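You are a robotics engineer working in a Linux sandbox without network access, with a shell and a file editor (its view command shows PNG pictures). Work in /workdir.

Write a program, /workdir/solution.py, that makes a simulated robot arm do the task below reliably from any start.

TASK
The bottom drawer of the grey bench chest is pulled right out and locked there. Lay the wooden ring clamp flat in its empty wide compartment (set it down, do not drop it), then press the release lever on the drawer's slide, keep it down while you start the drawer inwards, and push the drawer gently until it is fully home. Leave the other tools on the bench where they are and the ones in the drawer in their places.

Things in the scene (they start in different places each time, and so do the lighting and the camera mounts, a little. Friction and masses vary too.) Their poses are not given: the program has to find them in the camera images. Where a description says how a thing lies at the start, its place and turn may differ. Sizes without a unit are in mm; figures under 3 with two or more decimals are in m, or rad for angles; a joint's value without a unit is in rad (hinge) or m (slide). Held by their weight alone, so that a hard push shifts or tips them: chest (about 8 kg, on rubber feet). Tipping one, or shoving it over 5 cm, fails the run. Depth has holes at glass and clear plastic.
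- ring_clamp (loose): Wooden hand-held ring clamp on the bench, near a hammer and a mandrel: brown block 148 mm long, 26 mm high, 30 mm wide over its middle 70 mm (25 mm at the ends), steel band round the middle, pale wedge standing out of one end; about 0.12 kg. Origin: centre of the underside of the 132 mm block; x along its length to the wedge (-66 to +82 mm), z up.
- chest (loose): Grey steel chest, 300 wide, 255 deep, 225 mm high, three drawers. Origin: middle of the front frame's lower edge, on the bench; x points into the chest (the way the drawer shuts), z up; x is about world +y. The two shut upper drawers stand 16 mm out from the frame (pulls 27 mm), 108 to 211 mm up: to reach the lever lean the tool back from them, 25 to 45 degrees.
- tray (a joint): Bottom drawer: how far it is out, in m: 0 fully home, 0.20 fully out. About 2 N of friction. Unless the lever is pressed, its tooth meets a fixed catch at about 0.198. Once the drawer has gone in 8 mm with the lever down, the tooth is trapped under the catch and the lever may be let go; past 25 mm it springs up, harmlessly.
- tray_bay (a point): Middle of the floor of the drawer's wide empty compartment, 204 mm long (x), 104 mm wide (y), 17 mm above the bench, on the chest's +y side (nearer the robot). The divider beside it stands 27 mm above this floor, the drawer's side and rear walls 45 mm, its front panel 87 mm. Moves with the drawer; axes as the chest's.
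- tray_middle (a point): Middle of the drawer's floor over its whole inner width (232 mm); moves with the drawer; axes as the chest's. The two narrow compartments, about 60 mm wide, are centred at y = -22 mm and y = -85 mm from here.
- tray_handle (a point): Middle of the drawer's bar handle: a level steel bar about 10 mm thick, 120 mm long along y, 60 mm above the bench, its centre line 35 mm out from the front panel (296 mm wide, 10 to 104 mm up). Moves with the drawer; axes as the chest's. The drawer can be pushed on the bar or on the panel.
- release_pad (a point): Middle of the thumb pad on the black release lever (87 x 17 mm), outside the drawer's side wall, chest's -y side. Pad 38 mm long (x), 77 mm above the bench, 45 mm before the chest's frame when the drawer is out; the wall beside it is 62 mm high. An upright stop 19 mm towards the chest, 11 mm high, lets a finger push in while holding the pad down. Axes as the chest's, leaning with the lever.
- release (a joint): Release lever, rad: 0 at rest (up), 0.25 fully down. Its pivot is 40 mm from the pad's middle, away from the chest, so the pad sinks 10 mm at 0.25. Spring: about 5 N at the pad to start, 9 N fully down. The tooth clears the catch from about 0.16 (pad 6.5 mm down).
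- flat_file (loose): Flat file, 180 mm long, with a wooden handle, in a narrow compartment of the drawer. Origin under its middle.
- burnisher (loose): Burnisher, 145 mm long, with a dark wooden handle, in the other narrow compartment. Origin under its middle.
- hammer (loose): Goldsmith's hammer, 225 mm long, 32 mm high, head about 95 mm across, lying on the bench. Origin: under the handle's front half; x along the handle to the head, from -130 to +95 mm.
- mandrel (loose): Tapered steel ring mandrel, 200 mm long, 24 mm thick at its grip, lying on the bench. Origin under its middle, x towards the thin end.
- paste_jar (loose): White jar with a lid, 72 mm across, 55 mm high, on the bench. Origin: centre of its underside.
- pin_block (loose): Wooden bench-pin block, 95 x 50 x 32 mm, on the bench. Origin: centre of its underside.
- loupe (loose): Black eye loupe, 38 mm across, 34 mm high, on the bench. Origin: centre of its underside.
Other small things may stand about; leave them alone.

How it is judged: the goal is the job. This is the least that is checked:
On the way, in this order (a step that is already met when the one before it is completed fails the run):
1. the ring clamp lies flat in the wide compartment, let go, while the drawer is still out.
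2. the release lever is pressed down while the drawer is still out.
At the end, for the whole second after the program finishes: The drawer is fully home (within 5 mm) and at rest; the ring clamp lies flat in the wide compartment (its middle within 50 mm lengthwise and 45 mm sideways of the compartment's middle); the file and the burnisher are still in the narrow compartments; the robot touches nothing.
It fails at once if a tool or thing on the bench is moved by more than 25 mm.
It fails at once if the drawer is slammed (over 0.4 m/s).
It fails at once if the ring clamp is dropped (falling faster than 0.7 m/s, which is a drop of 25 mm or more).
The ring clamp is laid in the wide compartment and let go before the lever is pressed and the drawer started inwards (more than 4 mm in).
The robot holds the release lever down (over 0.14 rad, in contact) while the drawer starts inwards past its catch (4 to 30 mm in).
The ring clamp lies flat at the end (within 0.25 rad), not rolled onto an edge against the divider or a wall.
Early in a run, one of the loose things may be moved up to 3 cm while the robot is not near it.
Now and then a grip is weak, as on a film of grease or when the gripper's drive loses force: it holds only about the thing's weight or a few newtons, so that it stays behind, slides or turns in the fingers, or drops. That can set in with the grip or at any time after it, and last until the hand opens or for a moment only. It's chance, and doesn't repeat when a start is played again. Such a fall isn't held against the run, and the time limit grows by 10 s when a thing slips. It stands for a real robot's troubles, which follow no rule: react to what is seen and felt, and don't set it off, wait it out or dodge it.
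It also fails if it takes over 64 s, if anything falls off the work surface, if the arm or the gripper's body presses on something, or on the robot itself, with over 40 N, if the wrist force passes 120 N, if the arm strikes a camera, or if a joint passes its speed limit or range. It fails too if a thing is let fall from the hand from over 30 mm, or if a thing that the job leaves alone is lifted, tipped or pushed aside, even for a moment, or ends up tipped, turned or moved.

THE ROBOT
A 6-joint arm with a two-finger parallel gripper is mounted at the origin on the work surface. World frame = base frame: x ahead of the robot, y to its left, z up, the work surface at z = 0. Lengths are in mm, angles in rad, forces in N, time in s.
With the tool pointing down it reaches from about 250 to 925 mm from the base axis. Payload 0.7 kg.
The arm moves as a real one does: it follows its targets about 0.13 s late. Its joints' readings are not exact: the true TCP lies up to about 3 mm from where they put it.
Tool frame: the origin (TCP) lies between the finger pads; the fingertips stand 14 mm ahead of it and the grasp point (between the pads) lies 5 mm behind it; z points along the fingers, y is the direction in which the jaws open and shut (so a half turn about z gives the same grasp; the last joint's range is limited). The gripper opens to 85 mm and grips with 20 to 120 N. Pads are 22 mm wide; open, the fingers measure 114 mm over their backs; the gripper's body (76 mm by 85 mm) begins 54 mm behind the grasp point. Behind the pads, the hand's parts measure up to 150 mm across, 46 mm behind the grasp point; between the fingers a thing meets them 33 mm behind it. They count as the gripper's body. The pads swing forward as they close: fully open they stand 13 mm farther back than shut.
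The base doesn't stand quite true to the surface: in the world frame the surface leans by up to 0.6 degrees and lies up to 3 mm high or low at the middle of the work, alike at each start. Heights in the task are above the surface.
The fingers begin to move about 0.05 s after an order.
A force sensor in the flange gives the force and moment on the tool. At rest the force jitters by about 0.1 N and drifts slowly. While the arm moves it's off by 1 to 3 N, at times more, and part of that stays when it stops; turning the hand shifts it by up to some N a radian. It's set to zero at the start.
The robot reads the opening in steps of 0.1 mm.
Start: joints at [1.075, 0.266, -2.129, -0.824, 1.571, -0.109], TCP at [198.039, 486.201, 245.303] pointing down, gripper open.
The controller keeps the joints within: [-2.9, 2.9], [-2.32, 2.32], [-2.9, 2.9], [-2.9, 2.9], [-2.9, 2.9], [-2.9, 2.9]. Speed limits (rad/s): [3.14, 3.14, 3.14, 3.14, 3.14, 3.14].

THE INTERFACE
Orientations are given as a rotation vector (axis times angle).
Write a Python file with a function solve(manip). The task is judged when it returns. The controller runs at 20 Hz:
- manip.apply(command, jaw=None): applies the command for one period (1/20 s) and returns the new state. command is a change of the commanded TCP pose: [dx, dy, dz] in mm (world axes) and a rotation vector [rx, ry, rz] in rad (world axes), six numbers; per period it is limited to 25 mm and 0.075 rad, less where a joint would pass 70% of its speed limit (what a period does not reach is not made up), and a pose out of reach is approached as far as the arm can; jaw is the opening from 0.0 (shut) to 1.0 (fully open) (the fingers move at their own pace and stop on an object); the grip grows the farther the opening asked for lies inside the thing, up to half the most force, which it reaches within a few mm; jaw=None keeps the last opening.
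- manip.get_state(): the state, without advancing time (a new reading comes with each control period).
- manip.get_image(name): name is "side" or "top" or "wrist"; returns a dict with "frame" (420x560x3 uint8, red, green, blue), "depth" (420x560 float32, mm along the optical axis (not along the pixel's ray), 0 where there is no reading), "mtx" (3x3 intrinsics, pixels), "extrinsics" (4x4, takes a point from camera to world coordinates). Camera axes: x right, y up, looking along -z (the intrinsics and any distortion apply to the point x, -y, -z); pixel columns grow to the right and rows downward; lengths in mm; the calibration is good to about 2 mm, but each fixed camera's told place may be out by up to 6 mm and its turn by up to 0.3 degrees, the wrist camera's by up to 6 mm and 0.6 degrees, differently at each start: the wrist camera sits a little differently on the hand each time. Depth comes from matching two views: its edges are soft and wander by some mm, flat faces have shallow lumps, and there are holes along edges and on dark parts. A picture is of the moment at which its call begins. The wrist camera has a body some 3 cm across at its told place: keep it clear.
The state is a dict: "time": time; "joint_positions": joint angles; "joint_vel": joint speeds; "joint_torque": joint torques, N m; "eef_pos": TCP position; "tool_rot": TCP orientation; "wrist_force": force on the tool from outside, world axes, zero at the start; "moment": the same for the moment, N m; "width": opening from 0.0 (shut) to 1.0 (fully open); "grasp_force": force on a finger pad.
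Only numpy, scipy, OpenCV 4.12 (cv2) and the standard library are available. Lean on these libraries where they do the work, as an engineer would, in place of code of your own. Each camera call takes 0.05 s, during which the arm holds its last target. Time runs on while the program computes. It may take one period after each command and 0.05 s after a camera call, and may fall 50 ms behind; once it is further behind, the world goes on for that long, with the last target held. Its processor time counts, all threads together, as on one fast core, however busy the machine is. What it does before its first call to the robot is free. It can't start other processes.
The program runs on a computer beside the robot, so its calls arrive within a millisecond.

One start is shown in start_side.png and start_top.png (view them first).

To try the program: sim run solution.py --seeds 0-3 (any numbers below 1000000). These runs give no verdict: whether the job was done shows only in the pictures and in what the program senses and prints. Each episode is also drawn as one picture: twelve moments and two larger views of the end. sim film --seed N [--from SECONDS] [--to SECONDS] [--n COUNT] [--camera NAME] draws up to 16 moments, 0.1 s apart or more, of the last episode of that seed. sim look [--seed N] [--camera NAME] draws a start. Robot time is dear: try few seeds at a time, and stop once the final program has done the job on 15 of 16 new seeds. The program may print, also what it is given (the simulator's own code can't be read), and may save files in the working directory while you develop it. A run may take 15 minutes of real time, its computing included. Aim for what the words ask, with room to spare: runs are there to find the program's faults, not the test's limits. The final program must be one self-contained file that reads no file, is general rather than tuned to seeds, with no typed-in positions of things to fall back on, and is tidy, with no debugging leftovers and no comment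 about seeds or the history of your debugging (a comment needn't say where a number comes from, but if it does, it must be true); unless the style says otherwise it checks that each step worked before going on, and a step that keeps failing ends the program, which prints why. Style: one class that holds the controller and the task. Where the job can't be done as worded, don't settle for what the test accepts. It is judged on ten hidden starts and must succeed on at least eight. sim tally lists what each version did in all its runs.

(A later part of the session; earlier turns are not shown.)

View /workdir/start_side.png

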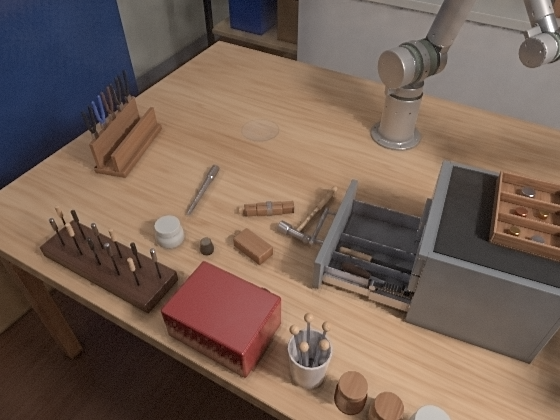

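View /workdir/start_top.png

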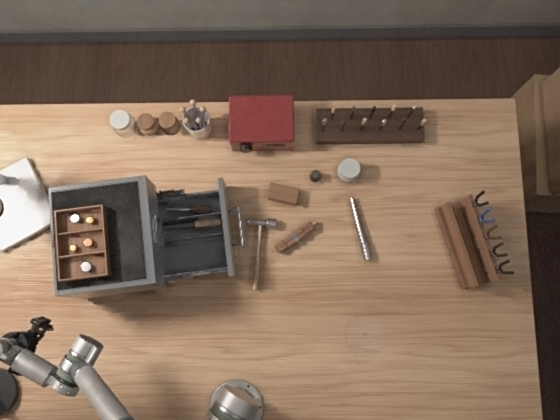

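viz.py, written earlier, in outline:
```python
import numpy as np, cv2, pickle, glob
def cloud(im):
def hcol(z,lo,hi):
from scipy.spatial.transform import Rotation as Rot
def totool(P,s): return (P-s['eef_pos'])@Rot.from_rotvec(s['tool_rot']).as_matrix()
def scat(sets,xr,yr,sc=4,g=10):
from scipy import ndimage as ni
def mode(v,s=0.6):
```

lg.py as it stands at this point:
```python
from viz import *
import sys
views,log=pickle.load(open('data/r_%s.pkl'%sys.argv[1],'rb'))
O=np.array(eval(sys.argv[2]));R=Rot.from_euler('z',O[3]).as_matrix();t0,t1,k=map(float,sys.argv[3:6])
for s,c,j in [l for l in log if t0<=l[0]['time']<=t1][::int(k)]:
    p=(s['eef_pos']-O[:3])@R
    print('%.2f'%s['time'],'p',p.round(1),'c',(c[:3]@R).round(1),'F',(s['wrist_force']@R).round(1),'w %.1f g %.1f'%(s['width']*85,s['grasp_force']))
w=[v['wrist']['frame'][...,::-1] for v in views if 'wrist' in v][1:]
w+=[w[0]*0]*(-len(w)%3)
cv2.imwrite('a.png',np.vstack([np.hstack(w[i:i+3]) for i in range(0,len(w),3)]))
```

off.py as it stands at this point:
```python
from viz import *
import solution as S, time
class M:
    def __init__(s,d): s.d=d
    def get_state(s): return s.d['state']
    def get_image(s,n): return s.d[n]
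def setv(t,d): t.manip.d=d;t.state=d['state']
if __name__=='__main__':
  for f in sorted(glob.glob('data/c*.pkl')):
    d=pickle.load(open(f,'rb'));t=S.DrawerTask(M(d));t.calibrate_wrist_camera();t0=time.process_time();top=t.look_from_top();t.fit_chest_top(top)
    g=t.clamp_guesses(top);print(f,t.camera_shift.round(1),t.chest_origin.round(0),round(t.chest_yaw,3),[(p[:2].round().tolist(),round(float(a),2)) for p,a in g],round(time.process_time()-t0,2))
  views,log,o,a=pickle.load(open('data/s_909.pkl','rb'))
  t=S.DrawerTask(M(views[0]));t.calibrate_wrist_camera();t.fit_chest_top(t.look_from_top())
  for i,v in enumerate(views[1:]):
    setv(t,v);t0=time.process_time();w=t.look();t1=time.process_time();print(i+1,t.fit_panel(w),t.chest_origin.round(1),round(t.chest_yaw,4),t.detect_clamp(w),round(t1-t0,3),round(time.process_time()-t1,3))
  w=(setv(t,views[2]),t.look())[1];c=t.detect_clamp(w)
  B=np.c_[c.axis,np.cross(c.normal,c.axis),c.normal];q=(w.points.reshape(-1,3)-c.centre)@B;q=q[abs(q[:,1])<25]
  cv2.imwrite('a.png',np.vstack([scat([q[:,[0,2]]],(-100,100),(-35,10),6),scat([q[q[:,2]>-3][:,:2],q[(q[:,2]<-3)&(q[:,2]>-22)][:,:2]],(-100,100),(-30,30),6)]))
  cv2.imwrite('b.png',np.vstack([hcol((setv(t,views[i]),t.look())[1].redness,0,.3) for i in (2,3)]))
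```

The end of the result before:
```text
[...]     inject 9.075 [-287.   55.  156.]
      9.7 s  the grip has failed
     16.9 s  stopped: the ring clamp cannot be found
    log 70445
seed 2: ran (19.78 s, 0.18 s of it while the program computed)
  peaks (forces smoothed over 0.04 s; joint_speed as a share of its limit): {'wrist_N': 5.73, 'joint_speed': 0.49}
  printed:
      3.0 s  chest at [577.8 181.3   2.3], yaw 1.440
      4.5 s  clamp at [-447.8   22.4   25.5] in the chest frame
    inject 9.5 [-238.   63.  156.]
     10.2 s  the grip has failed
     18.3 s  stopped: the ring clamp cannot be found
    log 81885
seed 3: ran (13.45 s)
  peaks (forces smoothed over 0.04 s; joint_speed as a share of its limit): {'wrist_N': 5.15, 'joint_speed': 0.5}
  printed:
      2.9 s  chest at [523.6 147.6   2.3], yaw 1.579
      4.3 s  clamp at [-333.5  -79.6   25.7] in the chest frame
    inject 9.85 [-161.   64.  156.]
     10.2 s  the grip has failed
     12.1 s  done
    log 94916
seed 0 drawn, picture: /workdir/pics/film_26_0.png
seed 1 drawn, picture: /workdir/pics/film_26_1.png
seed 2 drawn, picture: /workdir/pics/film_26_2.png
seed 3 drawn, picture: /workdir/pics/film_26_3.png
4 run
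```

```bash
cd /workdir; cat > wv.py <<'E'
from viz import *
import sys
rows=[]
for a in sys.argv[1:]:
    k,idx=a.split(':');views,log=pickle.load(open('data/r_%s.pkl'%k,'rb'))
    w=[v['wrist']['frame'][...,::-1] for v in views if 'wrist' in v];print(k,[round(v['state']['time'],1) for v in views if 'wrist' in v])
    rows+=[w[int(i)] for i in idx.split(',')]
rows+=[rows[0]*0]*(-len(rows)%3)
cv2.imwrite('a.png',np.vstack([np.hstack(rows[i:i+3]) for i in range(0,len(rows),3)]))
E
python3 lg.py 87909 "[515,204.1,2.3,1.52]" 12.5 18.8 4; python3 wv.py 87909:4,5,6 70445:4,5,6 81885:4,5 94916:4
```

View /workdir/a.png

```text
12.50 p [-372.9   -7.4  145.3] c [ 0.   0.  -6.2] F [-6.7  4.2 -0.7] w 52.0 g 0.0
12.70 p [-373.    -6.   118.1] c [0. 0. 0.] F [-8.4  4.1 -0.4] w 52.0 g 0.0
12.90 p [-374.2   -4.7  116.6] c [0. 0. 0.] F [-8.   4.   0.1] w 52.0 g 0.0
13.15 p [-375.2   -3.4  113.4] c [-1.   1.1 -5.5] F [-8.   3.2  0.5] w 52.0 g 0.0
13.35 p [-3.787e+02 -1.000e-01  9.090e+01] c [-0.3  0.3 -9.4] F [-8.2  2.6  1. ] w 52.0 g 0.0
13.55 p [-379.7    2.7   56.3] c [ 0.   0.  -1.6] F [-7.4  4.5 -0.8] w 52.0 g 0.0
13.75 p [-379.7    2.7   47.5] c [ 0.   0.  -1.4] F [-7.9  3.8  0.1] w 52.0 g 0.0
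13.95 p [-380.     2.1   41.9] c [ 0.   0.  -3.8] F [-8.1  5.7  1. ] w 52.0 g 0.0
14.15 p [-379.3    3.7   26.1] c [ 0.   0.  -2.3] F [-6.8  4.3 -0.1] w 52.0 g 0.0
14.35 p [-378.8    4.9   17. ] c [0. 0. 0.] F [-8.   3.9 -0.4] w 52.0 g 0.0
14.55 p [-379.5    3.2   17.4] c [0. 0. 0.] F [-8.3  4.3  0. ] w 52.0 g 0.0
14.75 p [-379.8    2.4   17.8] c [0. 0. 0.] F [-7.5  5.  -1.8] w 28.6 g 62.0
14.95 p [-379.8    2.4   17.8] c [0.  0.  0.6] F [-8.2  4.1 -1.1] w 28.6 g 62.0
15.15 p [-379.4    3.3   19.3] c [0.  0.  3.2] F [-7.7  5.3 -2.4] w 28.6 g 62.0
15.35 p [-380.3    1.2   32. ] c [0.  0.  0.1] F [-8.5  3.8 -2.1] w 28.6 g 62.0
15.55 p [-380.4    1.1   34.8] c [0.  0.  5.1] F [-8.9  4.3 -2.8] w 28.6 g 62.0
15.75 p [-379.5    3.1   56.7] c [ 0.   0.  13.5] F [-8.5  2.2 -2.7] w 28.6 g 62.0
15.95 p [-378.6    5.4  107.6] c [ 1.4  0.7 11.3] F [-7.5  4.1 -1.9] w 28.6 g 62.0
16.15 p [-372.8    7.3  150.6] c [8.5 4.2 0.5] F [-9.2  1.8 -1.5] w 29.3 g 28.4
16.35 p [-356.3   15.   156.8] c [0. 0. 0.] F [-9.3  3.9 -1. ] w 29.4 g 19.5
16.55 p [-354.5   15.5  156.3] c [-0.3 -0.2  0. ] F [-8.3  3.  -1.6] w 29.4 g 19.5
16.75 p [-355.    15.1  155.7] c [-6.  -3.  -1.5] F [-7.2  4.5 -1.3] w 29.4 g 19.5
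16.95 p [-371.2    5.8  146.4] c [-0.3 -0.2 -9. ] F [-9.9  3.8 -0.8] w 29.4 g 19.5
17.15 p [-376.6    0.4  115. ] c [ 0.   0.  -9.4] F [-7.1  4.5  0.2] w 29.4 g 19.5
17.35 p [-376.6    0.5   77.1] c [ 0.  0. -9.] F [-8.3  4.1 -1.7] w 29.4 g 19.5
17.55 p [-376.3    1.1   43.8] c [ 0.   0.  -1.5] F [-7.   4.1 -3.5] w 29.4 g 19.5
17.75 p [-377.7    1.6   35. ] c [0. 0. 0.] F [-7.5  4.6 -1.3] w 29.4 g 19.5
17.95 p [-379.4    1.7   34.9] c [ 0.   0.  -0.1] F [-7.3  4.  -0.9] w 29.4 g 19.5
18.15 p [-379.7    2.    33.1] c [ 0.   0.  -1.9] F [-7.9  4.1 -1.2] w 29.4 g 19.5
18.35 p [-379.4    2.8   25.2] c [ 0.   0.  -1.9] F [-8.3  3.8 -0.8] w 29.4 g 19.5
18.55 p [-379.     3.9   17.8] c [ 0.   0.  -0.1] F [-7.8  4.4 -0.7] w 29.4 g 19.5
18.75 p [-379.1    3.7   17.4] c [0. 0. 0.] F [-7.6  4.8  1. ] w 29.4 g 19.5
87909 [0.0, 3.0, 4.6, 5.5, 11.5, 12.9, 20.8, 21.8, 26.6, 31.4]
70445 [0.0, 2.9, 4.2, 5.2, 11.5, 12.2, 14.0, 15.8, 16.9]
81885 [0.0, 3.0, 4.5, 5.4, 12.1, 12.7, 14.7, 16.5, 18.3]
94916 [0.0, 2.9, 4.3, 5.4, 10.2, 12.1]
```

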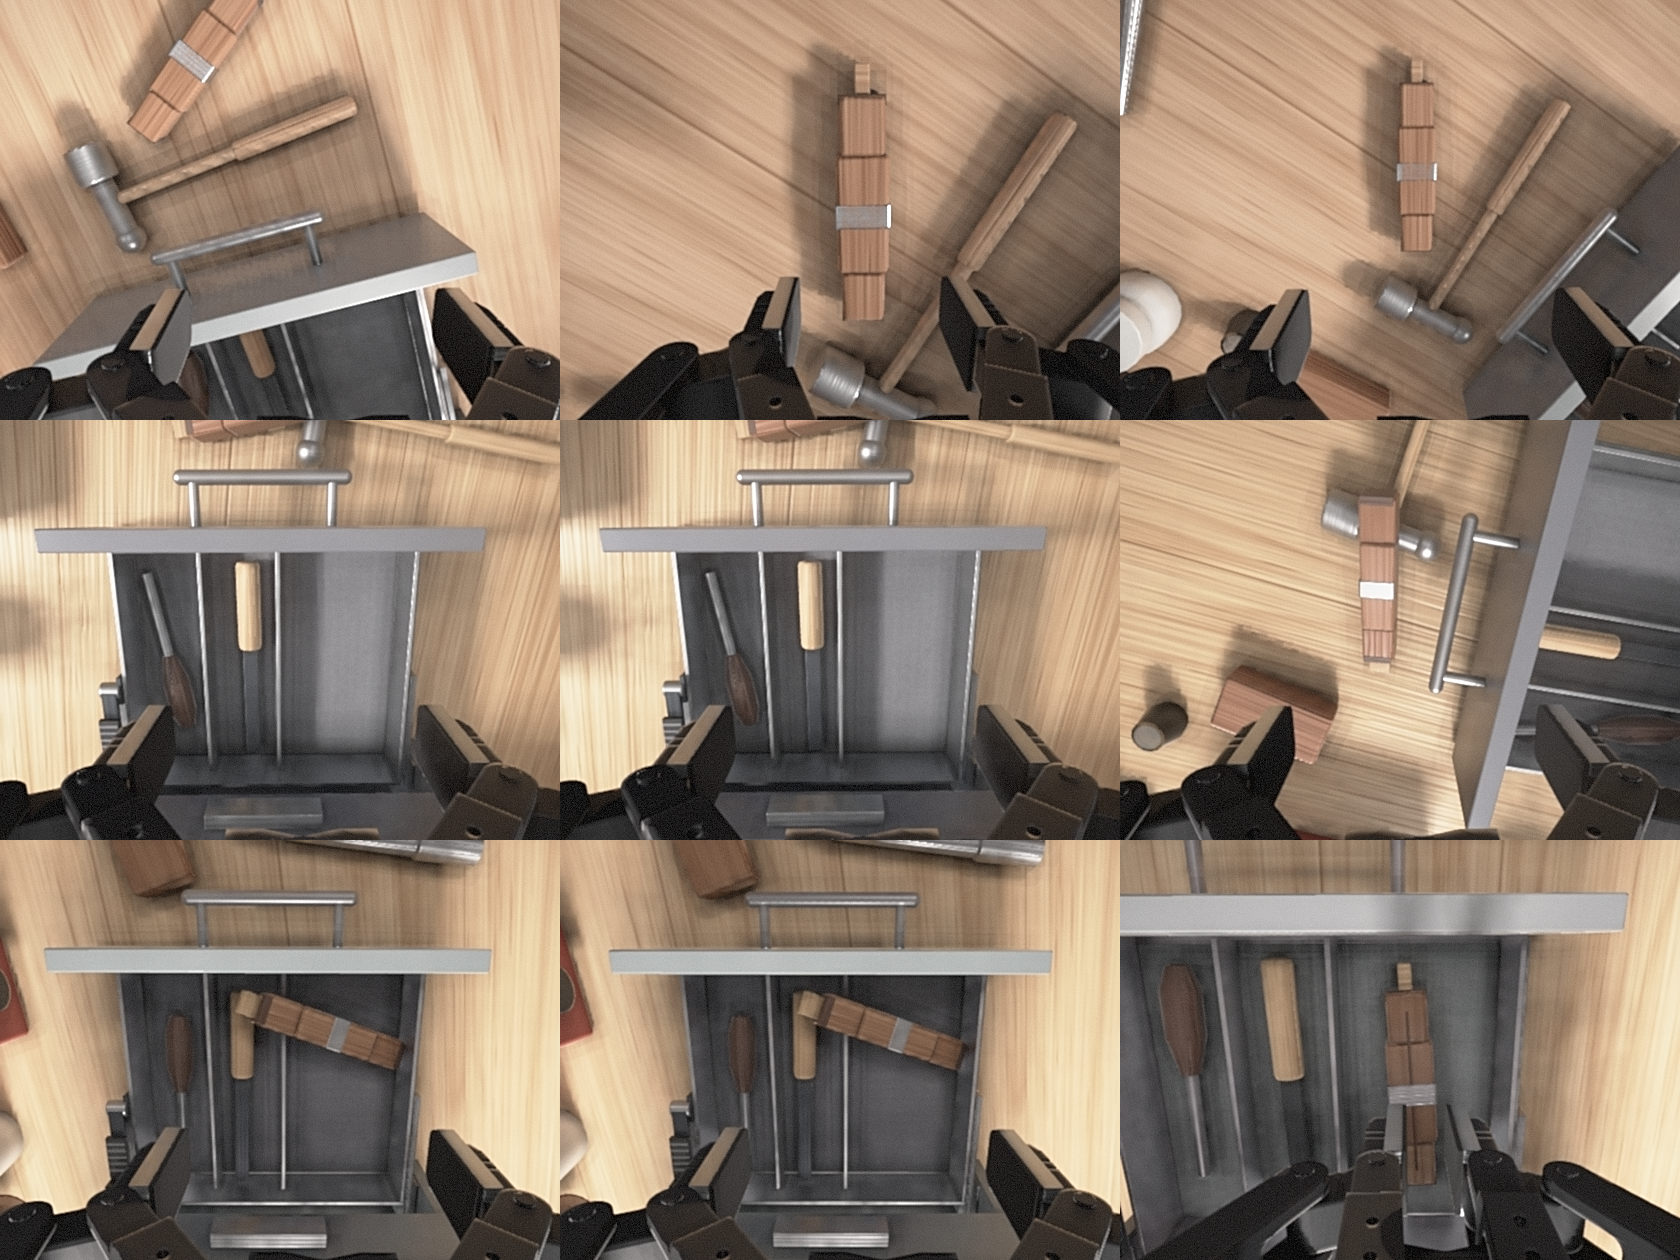

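```bash
cd /workdir; cat > v7.py <<'E'
from off import *
def load(k,i):
    views,log=pickle.load(open('data/r_%s.pkl'%k,'rb'));w=[v for v in views if 'wrist' in v]
    t=S.DrawerTask(M(views[0]));t.calibrate_wrist_camera();setv(t,views[1]);t.fit_chest_top(t.look_from_top());setv(t,w[1]);t.fit_panel(t.look());setv(t,w[i]);return t,t.look()
if __name__=='__main__':
  ims=[]
  for k,i in ((70445,6),(81885,4),(87909,5)):
    t,v=load(k,i);q=v.points[(v.redness>.06)&(v.points[...,2]>22)];
    P=v.points.copy();m=(v.redness>.04)&(P[...,2]>14)
    c={70445:(257,150),81885:(315,185),87909:(302,180)}[k];c0=P[c[1],c[0]]
    q=P[np.linalg.norm(P-c0,axis=-1)<110];f=q[np.linalg.norm(q-c0,axis=-1)<11]
    l,n=ni.label(cv2.morphologyEx(np.uint8(m),cv2.MORPH_CLOSE,np.ones((3,3))));f=P[(l==l[c[1],c[0]])&m]
    ax=np.linalg.eigh(np.cov(f.T))[1][:,::-1];ax[:,2]*=np.sign(ax[2,2]);q=(q-f.mean(0))@ax;print(ax.round(2),t.detect_clamp(v))
    ims.append(np.hstack([scat([q[abs(q[:,1])<8][:,[0,2]]],(-110,110),(-35,25),4),scat([q[abs(q[:,2])<5][:,:2]],(-110,110),(-30,30),4)]))
  cv2.imwrite('a.png',np.vstack(ims))
E
python3 v7.py
```

View /workdir/a.png

```text
[[-0.96 -0.22  0.18]
 [-0.23  0.97 -0.04]
 [ 0.17  0.07  0.98]] None
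[[-0.88  0.44 -0.2 ]
 [ 0.47  0.87 -0.13]
 [-0.11  0.21  0.97]] None
[[-0.84 -0.55 -0.03]
 [-0.55  0.84 -0.01]
 [-0.03 -0.01  1.  ]] namespace(centre=array([ 493.19255486, -175.12996118,   27.58401313]), axis=array([-0.83601463, -0.54868915, -0.00444358]), normal=array([-0.0076585,  0.0035707,  0.9999643]), span_middle=array([ 486.5044378 , -179.51947441,   27.54846453]), half_span=74.0, misfit=np.float64(17.96861825527931))
```

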